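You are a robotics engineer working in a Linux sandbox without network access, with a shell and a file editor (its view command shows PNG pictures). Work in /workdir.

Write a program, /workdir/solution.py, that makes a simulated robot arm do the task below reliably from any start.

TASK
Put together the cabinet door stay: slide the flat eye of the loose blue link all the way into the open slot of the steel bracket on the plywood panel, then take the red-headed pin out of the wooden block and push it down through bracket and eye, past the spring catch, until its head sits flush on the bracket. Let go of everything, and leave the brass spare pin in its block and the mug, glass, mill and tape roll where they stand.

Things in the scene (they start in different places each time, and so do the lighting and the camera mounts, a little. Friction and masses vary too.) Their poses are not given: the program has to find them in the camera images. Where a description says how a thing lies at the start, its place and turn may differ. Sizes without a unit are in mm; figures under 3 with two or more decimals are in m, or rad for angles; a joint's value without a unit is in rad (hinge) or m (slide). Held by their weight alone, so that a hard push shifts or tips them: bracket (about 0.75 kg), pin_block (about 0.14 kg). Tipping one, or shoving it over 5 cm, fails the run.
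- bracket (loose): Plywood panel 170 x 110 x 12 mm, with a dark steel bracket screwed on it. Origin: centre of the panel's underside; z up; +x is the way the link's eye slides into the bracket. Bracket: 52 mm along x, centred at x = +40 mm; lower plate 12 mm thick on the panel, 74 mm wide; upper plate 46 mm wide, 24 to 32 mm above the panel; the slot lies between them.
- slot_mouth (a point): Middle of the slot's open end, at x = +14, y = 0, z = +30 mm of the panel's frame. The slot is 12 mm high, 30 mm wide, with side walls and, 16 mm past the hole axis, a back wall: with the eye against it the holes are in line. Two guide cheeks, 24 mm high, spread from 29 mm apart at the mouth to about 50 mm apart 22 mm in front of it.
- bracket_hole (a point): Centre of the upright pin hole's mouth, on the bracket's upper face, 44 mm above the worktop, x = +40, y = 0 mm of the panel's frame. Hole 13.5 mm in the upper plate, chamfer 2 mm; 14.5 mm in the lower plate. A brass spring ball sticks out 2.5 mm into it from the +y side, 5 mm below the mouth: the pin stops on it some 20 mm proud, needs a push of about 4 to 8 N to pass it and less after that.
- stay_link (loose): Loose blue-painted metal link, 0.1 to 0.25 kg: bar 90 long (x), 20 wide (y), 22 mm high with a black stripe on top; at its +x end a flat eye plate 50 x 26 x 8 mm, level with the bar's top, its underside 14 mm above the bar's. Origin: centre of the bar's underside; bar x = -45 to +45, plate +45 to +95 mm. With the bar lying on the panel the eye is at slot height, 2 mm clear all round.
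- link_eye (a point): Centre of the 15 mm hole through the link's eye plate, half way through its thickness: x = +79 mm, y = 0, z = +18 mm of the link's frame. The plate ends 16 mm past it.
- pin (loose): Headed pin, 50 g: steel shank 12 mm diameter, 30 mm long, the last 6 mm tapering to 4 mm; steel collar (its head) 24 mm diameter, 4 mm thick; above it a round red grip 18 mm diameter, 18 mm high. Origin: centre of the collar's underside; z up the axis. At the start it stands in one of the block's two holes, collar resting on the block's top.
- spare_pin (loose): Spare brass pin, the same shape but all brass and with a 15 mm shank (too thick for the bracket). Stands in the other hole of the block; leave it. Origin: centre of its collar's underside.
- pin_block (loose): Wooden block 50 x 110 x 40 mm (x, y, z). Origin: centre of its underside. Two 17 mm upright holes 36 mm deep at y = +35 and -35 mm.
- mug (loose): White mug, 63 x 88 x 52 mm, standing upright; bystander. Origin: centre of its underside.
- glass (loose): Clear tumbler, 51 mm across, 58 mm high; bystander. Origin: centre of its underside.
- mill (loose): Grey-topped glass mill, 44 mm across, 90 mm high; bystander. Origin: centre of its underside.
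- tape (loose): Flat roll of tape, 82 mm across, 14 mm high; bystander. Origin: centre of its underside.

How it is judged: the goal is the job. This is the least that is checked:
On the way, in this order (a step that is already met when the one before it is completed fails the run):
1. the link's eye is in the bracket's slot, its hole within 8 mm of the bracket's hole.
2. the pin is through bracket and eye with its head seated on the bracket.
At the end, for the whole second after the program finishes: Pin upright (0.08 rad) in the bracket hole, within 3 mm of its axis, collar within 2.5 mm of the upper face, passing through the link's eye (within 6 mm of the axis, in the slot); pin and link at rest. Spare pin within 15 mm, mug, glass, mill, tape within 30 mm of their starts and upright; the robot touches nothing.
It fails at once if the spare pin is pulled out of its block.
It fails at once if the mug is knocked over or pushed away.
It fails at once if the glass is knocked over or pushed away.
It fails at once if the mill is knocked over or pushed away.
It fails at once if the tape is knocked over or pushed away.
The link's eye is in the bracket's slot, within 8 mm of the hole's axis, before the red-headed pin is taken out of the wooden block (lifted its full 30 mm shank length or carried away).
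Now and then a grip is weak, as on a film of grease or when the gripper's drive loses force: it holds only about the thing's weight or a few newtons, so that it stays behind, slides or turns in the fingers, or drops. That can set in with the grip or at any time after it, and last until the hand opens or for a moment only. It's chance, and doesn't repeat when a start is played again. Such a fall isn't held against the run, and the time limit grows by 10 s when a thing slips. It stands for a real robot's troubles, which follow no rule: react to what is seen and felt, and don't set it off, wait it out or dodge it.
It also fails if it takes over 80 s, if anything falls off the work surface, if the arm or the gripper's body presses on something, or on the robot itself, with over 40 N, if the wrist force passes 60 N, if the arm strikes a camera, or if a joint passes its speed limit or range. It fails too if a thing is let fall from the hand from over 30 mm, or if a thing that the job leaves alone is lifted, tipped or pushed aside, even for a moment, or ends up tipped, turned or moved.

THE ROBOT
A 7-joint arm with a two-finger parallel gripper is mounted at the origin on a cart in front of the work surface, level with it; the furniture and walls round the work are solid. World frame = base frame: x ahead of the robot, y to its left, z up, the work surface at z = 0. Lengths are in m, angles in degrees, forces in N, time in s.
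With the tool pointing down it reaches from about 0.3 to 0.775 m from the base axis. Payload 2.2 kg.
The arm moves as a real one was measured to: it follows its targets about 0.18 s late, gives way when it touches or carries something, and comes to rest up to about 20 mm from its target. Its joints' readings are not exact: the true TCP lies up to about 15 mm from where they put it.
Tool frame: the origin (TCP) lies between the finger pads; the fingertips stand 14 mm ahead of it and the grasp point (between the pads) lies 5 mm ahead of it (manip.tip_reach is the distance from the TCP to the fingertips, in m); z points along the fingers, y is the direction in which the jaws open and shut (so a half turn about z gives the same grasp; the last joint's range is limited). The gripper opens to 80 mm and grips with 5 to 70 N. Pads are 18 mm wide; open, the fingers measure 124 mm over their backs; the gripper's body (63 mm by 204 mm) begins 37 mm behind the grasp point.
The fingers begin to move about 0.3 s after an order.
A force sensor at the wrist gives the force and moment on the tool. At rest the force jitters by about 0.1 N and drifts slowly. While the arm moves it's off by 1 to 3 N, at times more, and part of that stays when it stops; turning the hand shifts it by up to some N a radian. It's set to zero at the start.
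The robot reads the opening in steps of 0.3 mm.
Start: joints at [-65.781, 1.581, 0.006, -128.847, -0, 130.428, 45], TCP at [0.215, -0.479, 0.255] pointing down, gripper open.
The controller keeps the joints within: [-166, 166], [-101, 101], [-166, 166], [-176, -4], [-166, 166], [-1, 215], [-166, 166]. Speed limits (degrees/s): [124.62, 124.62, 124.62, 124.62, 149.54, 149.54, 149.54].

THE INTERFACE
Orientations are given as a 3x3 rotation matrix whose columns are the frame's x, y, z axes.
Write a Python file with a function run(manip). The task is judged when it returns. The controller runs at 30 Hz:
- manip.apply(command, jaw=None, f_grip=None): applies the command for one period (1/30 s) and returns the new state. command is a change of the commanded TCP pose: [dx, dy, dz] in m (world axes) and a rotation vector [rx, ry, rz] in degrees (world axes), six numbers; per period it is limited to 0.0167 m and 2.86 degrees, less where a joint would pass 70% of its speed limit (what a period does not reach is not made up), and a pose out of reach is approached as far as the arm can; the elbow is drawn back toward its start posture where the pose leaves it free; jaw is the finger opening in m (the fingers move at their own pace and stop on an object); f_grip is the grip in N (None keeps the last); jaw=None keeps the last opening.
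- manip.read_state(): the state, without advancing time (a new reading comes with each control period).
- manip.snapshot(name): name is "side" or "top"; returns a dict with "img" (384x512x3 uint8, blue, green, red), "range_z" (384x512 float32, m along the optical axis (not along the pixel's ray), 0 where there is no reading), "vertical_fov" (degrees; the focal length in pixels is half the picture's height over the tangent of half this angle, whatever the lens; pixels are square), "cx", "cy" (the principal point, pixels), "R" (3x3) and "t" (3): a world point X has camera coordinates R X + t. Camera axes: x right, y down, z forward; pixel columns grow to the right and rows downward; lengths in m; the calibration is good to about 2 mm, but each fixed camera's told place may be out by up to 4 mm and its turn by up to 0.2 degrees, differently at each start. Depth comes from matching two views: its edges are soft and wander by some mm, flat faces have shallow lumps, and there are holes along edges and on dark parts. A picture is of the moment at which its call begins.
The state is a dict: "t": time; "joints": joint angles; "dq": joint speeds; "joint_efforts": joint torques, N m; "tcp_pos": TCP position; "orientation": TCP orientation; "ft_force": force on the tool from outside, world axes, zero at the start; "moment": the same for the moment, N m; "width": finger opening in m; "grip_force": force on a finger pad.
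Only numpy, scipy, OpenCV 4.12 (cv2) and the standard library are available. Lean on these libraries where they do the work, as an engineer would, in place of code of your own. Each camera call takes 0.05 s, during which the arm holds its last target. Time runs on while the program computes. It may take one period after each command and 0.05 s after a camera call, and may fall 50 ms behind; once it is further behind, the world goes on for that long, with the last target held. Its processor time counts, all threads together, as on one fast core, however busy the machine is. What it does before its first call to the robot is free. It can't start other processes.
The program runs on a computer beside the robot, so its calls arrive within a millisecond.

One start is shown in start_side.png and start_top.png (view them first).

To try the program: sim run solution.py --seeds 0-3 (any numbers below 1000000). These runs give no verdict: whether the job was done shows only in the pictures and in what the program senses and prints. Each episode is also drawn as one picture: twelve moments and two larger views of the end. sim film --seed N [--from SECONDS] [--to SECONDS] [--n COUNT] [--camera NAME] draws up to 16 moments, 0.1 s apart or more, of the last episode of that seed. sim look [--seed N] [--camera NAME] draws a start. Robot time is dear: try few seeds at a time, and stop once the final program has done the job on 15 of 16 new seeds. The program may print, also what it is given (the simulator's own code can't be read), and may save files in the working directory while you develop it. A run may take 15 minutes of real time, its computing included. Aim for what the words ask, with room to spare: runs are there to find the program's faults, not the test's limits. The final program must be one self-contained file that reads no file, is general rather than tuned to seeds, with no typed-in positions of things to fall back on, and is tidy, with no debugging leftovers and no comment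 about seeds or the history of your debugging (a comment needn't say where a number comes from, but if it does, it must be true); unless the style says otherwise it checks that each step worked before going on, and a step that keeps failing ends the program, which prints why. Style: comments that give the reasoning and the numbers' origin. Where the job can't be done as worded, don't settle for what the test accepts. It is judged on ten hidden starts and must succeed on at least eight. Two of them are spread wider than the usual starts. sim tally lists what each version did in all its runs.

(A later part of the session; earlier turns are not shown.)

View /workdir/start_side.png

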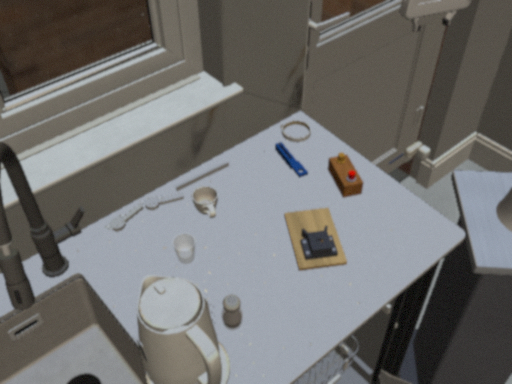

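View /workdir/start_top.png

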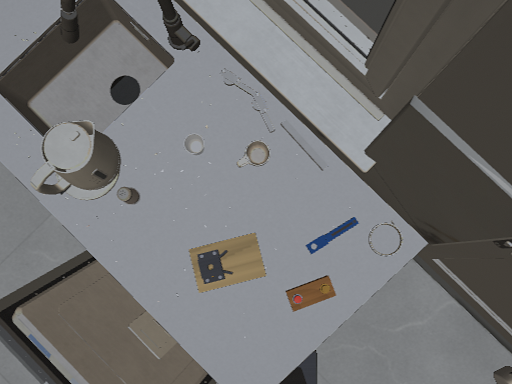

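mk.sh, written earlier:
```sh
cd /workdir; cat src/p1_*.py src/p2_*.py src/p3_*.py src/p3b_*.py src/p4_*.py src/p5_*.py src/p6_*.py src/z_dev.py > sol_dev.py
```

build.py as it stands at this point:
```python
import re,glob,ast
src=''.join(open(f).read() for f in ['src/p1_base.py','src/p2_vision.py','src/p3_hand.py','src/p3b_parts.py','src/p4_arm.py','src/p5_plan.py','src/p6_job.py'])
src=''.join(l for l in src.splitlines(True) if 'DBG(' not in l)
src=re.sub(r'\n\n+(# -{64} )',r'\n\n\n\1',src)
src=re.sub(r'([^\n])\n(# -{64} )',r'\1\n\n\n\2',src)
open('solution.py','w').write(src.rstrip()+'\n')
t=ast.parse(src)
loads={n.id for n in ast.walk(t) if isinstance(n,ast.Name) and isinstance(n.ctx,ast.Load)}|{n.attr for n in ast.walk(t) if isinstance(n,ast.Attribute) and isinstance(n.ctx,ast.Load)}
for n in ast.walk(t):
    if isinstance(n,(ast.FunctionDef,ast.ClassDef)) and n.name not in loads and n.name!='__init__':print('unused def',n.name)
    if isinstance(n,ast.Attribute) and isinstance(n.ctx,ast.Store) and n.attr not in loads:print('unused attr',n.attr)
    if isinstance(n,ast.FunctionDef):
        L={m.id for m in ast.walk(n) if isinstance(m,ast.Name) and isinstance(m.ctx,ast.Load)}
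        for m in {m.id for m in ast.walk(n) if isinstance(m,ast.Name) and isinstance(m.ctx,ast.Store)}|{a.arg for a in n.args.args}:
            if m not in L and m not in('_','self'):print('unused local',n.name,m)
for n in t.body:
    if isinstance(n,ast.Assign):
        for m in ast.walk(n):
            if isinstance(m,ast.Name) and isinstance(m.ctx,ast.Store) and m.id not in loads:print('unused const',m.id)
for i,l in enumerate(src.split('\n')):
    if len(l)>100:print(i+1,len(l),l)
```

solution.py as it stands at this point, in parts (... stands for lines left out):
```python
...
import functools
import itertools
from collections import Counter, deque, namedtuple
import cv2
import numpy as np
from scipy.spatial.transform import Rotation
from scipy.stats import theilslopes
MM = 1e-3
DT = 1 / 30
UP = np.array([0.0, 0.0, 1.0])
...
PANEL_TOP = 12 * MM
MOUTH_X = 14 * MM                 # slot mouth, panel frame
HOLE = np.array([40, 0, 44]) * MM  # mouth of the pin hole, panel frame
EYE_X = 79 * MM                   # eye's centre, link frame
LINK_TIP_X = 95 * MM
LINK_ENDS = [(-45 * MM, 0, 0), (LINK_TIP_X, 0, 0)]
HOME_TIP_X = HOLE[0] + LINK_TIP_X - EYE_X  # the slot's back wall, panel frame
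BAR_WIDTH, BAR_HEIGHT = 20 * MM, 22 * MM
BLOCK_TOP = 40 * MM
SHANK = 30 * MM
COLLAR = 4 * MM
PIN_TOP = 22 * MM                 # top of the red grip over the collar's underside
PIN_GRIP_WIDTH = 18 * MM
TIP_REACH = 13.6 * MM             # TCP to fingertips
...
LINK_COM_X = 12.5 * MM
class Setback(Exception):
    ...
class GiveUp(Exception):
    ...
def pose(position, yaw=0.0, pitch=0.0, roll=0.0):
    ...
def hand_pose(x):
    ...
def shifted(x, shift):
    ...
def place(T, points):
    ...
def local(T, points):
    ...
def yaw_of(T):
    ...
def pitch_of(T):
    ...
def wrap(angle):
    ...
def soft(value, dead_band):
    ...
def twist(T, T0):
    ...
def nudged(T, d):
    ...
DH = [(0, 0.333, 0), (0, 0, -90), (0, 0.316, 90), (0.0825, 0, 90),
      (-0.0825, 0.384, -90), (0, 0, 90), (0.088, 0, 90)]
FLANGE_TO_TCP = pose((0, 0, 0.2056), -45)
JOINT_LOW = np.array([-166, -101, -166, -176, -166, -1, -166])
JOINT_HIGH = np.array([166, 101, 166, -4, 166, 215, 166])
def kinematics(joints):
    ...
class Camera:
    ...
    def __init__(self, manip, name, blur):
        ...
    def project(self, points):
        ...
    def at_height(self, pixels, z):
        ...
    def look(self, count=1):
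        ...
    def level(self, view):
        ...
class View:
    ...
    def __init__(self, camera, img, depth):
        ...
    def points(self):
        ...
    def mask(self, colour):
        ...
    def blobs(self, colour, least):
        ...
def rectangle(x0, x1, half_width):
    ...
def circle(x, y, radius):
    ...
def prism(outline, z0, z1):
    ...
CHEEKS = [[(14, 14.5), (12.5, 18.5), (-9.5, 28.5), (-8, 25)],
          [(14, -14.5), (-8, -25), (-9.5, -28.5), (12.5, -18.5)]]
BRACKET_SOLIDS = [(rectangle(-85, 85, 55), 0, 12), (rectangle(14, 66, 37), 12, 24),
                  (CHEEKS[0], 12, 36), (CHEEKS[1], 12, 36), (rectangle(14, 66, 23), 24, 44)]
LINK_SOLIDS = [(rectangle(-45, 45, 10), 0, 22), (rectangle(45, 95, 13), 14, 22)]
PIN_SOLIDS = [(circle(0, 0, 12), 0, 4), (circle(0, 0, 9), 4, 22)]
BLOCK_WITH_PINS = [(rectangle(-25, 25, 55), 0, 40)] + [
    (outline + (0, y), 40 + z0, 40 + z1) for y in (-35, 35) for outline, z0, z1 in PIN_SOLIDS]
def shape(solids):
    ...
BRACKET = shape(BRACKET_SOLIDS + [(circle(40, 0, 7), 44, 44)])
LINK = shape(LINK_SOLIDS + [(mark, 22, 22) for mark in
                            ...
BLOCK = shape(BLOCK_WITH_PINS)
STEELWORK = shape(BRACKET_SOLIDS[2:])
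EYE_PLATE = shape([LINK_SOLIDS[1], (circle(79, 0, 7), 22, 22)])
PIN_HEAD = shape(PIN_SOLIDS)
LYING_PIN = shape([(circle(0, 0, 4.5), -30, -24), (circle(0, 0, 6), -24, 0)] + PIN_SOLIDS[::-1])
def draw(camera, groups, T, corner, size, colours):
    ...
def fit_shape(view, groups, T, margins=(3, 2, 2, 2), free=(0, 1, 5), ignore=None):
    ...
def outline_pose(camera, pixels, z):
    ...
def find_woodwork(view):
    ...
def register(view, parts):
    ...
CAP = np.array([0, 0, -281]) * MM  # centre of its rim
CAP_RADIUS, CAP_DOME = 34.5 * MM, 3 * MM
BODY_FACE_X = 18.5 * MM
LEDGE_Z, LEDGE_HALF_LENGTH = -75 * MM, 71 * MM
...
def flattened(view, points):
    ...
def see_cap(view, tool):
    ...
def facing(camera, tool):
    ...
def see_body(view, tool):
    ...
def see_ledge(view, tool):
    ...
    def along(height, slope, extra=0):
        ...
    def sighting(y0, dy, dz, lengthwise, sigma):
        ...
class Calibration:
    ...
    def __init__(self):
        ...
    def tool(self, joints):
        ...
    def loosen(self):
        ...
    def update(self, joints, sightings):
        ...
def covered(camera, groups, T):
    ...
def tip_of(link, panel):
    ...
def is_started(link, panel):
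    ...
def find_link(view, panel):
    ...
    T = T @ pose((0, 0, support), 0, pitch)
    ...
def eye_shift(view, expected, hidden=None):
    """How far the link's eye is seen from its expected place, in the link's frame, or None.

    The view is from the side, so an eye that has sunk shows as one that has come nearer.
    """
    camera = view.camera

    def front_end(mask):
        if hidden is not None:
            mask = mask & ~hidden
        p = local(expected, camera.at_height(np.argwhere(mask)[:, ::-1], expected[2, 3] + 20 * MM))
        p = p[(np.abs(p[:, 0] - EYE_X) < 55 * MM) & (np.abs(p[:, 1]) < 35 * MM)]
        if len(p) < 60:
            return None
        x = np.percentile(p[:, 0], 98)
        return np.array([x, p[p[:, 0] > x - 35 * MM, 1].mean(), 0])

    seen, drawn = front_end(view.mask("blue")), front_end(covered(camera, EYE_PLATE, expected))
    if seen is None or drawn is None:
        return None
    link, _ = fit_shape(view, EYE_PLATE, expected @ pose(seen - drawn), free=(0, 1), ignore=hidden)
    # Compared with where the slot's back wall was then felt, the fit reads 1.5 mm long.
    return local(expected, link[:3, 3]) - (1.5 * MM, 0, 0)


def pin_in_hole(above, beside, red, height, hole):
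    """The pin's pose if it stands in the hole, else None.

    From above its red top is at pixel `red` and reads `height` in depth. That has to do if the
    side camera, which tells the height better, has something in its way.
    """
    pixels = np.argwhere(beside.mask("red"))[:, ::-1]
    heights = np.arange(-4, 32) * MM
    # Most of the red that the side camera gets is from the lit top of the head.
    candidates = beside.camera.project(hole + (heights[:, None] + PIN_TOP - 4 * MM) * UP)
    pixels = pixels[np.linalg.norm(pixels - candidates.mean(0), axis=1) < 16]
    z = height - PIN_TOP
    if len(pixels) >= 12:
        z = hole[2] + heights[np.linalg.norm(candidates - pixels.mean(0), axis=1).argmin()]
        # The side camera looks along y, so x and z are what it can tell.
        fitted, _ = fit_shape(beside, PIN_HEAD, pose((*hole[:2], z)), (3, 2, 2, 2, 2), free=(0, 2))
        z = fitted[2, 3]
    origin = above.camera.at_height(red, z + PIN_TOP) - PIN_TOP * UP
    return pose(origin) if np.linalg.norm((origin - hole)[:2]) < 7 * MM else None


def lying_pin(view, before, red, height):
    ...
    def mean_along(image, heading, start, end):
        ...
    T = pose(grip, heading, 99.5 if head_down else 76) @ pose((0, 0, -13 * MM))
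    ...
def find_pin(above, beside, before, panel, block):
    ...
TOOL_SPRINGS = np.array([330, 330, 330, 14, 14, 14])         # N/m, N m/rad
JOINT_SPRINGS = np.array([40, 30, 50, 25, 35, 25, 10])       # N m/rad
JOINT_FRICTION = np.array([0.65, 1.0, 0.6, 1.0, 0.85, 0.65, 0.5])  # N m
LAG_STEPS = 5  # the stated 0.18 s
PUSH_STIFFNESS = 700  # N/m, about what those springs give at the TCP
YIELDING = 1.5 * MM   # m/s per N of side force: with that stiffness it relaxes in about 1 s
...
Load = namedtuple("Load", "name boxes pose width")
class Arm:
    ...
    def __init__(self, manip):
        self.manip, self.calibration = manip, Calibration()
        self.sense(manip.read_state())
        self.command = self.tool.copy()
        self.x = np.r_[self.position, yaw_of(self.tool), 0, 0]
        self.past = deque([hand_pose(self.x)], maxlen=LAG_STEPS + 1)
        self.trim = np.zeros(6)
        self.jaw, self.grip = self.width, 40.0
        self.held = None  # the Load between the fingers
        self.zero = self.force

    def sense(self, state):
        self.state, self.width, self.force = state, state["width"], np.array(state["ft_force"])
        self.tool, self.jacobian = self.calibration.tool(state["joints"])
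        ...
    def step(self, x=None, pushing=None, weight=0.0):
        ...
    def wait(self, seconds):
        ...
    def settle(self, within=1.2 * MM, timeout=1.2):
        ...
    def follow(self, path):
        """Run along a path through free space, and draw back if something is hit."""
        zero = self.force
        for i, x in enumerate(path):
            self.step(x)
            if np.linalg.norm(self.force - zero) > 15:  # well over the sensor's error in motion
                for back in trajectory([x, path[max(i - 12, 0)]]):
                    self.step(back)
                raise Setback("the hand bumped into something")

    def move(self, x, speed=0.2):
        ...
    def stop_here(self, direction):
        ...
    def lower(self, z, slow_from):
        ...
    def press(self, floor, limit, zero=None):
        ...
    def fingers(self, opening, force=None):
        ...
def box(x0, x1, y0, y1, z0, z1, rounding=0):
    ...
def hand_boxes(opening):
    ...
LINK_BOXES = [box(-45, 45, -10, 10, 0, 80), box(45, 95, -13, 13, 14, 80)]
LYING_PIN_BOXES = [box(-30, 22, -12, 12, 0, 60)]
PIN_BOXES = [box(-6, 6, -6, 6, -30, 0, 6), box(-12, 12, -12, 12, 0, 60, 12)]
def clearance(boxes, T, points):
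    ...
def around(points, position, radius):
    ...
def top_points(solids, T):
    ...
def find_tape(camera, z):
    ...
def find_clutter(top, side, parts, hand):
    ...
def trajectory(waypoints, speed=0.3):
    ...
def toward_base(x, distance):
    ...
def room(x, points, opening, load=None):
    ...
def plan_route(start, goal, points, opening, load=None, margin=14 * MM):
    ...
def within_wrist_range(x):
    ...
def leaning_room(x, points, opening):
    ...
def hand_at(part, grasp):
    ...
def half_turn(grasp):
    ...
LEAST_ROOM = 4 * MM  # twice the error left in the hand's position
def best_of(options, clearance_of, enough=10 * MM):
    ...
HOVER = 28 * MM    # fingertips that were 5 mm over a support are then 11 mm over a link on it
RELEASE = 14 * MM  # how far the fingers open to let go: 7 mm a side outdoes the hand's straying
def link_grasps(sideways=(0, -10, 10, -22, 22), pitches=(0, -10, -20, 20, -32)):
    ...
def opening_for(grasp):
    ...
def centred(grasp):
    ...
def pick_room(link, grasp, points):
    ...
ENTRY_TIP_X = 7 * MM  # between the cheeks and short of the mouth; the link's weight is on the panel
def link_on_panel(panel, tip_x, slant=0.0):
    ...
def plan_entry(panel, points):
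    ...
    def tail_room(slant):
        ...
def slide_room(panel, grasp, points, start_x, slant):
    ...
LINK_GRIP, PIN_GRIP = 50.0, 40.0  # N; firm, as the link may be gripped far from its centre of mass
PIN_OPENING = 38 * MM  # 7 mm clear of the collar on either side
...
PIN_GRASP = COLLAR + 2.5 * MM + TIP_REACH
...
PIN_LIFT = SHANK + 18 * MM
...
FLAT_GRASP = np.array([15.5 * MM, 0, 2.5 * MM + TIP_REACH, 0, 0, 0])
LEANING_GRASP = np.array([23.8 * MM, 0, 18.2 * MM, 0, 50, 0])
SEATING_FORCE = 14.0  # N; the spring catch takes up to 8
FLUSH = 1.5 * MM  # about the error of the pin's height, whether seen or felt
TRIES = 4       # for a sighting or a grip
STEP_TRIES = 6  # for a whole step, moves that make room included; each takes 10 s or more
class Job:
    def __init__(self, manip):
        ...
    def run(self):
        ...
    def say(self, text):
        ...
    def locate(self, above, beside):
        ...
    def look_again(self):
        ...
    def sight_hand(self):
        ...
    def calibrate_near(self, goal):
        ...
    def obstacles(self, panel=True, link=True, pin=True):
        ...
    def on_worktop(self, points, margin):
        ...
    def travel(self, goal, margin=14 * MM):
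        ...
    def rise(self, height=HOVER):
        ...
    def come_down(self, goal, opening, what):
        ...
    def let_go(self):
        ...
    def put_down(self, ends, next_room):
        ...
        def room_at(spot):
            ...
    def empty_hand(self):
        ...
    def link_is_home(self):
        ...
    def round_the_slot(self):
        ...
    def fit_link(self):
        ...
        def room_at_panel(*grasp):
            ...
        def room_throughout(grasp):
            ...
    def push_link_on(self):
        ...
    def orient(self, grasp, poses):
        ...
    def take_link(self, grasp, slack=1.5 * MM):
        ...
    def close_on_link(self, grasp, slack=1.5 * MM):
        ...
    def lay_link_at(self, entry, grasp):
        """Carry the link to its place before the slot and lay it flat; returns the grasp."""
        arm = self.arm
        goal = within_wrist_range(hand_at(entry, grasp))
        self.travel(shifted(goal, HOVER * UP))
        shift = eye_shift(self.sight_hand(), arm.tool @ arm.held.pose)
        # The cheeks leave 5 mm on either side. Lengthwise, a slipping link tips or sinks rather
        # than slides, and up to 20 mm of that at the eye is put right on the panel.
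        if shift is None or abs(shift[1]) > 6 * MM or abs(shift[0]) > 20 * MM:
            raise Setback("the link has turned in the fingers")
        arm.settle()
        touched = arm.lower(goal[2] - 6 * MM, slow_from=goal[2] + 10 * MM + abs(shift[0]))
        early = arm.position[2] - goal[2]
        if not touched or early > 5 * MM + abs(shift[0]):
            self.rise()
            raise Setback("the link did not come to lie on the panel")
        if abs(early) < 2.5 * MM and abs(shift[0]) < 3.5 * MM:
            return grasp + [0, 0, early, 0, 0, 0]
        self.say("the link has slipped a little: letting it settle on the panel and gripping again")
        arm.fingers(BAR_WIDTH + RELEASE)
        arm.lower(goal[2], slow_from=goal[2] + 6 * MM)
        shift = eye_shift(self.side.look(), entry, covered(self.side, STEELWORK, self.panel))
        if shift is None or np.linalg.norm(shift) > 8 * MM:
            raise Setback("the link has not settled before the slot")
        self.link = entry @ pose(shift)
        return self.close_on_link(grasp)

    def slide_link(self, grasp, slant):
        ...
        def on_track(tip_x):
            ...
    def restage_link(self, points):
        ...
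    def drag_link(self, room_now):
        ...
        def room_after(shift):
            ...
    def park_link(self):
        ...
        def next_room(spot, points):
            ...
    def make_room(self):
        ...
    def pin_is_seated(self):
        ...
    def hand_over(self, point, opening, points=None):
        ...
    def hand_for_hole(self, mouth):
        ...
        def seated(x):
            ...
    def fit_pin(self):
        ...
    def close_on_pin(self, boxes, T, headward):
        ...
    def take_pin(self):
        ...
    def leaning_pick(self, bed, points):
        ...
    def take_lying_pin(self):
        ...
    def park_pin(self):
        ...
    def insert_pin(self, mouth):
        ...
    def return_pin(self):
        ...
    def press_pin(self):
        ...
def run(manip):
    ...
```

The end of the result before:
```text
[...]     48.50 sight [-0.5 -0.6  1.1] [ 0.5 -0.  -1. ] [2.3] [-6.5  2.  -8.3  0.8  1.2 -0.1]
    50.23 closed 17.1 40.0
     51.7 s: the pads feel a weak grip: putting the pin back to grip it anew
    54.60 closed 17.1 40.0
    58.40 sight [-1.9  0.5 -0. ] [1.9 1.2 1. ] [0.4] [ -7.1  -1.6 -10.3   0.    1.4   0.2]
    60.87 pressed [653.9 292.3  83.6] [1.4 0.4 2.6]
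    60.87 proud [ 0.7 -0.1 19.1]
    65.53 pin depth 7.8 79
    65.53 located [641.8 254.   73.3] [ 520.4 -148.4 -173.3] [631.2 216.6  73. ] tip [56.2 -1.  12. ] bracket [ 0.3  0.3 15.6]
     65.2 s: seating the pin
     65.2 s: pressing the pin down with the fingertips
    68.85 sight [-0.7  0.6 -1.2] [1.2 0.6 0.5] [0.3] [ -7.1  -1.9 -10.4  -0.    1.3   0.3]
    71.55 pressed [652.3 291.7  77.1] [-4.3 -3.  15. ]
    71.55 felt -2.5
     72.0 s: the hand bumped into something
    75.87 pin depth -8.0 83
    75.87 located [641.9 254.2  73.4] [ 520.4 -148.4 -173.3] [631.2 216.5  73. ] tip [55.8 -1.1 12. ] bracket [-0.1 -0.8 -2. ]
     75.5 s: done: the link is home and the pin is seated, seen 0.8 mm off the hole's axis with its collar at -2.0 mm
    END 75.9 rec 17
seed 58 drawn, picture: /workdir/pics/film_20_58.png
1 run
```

```bash
cd /workdir && python - <<'E'
def sub(f,a,b):
    s=open(f).read(); assert s.count(a)==1,(f,a,s.count(a)); open(f,'w').write(s.replace(a,b))
sub('src/p4_arm.py','''        zero = self.force
        for i, x in enumerate(path):
            self.step(x)
            if np.linalg.norm(self.force - zero) > 15:  # well over the sensor's error in motion
''','''        # A path may begin in contact, so a return to the force before that contact is no bump.
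        zeros = np.array([self.force, self.zero])
        for i, x in enumerate(path):
            self.step(x)
            # 15 N is well over the sensor's error in motion, and well under the 40 N allowed.
            if np.linalg.norm(self.force - zeros, axis=1).min() > 15:
''')
sub('src/p3b_parts.py','''    # Compared with where the slot's back wall was then felt, the fit reads 1.5 mm long.
    return local(expected, link[:3, 3]) - (1.5 * MM, 0, 0)
''','''    return local(expected, link[:3, 3])
''')
sub('src/p6_job.py','''        self.link = entry @ pose(shift)
''','''        # Compared with where the back wall is then felt, an eye lying here is seen 1.5 mm long.
        self.link = entry @ pose(shift - (1.5 * MM, 0, 0))
''')
sub('src/p3b_parts.py',"    z = height - PIN_TOP\n","    z = height + 5 * MM - PIN_TOP  # soft edges make so small a top read 5 mm low\n")
E
sh mk.sh; python build.py; md5sum solution.py; sim run solution.py --seeds 200-203
```

```text
0c93da159a7fe661cf7c3c568b20d1b7  solution.py
seed 200: ran (44.73 s, 0.65 s of it while the program computed)
  peaks (forces smoothed over 0.04 s; joint_speed as a share of its limit): {'wrist_N': 17.66, 'joint_speed': 0.41}
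  printed:
      0.0 s: sliding the link in
     20.4 s: seating the pin
     25.2 s: the pin slipped out of the fingers
     27.5 s: seating the pin
     43.1 s: done: the link is home and the pin is seated, seen 1.1 mm off the hole's axis with its collar at -0.3 mm
seed 201: ran (39.1 s, 0.57 s of it while the program computed)
  peaks (forces smoothed over 0.04 s; joint_speed as a share of its limit): {'wrist_N': 17.13, 'joint_speed': 0.49}
  printed:
      0.0 s: sliding the link in
     18.0 s: seating the pin
     23.7 s: the pads feel a weak grip: putting the pin back to grip it anew
     37.5 s: done: the link is home and the pin is seated, seen 1.0 mm off the hole's axis with its collar at -1.3 mm
seed 202: ran (36.68 s, 0.58 s of it while the program computed)
  peaks (forces smoothed over 0.04 s; joint_speed as a share of its limit): {'wrist_N': 15.64, 'joint_speed': 0.58}
  printed:
      0.0 s: sliding the link in
     19.5 s: seating the pin
     35.1 s: done: the link is home and the pin is seated, seen 0.8 mm off the hole's axis with its collar at -2.0 mm
seed 203: ran (35.91 s, 0.54 s of it while the program computed)
  peaks (forces smoothed over 0.04 s; joint_speed as a share of its limit): {'wrist_N': 14.65, 'joint_speed': 0.36}
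  printed:
      0.0 s: sliding the link in
     18.6 s: seating the pin
     34.3 s: done: the link is home and the pin is seated, seen 1.2 mm off the hole's axis with its collar at -1.0 mm
seed 200 drawn, picture: /workdir/pics/film_24_200.png
seed 201 drawn, picture: /workdir/pics/film_24_201.png
seed 202 drawn, picture: /workdir/pics/film_24_202.png
seed 203 drawn, picture: /workdir/pics/film_24_203.png
4 run
```

```bash
cd /workdir && cat > ends.py <<'E'
import sys,glob,cv2,numpy as np
I=[]
for s in sys.argv[1:]:
    f=sorted(glob.glob(f'pics/film_*_{s}.png'),key=lambda p:int(p.split('_')[1]))[-1];im=cv2.imread(f)
    a=cv2.resize(im[0:225,0:300][60:225,50:290],None,fx=2,fy=2,interpolation=cv2.INTER_CUBIC);b=im[675:,600:][120:450,100:580];c=im[675:,:600][90:420,60:540]
    r=np.hstack([a,b,c]);cv2.putText(r,s,(5,25),0,.9,(0,255,255),2);I.append(r)
cv2.imwrite('a.png',np.vstack(I))
E
python ends.py 200 201 202 203; sim tally | tail -3
```

View /workdir/a.png

```text
version 9, sol_dev.py: 3 runs, on seeds 48,84,105; peak wrist force 19 N, highest fall 0 mm, largest shift of a thing to be left alone 4 mm
version 10, sol_lay.py: 1 runs, on seeds 58; peak wrist force 18 N, highest fall 0 mm, largest shift of a thing to be left alone 1 mm
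version 11, solution.py as it stands: 4 runs, on seeds 200-203; peak wrist force 18 N, highest fall 0 mm, largest shift of a thing to be left alone 4 mm
```

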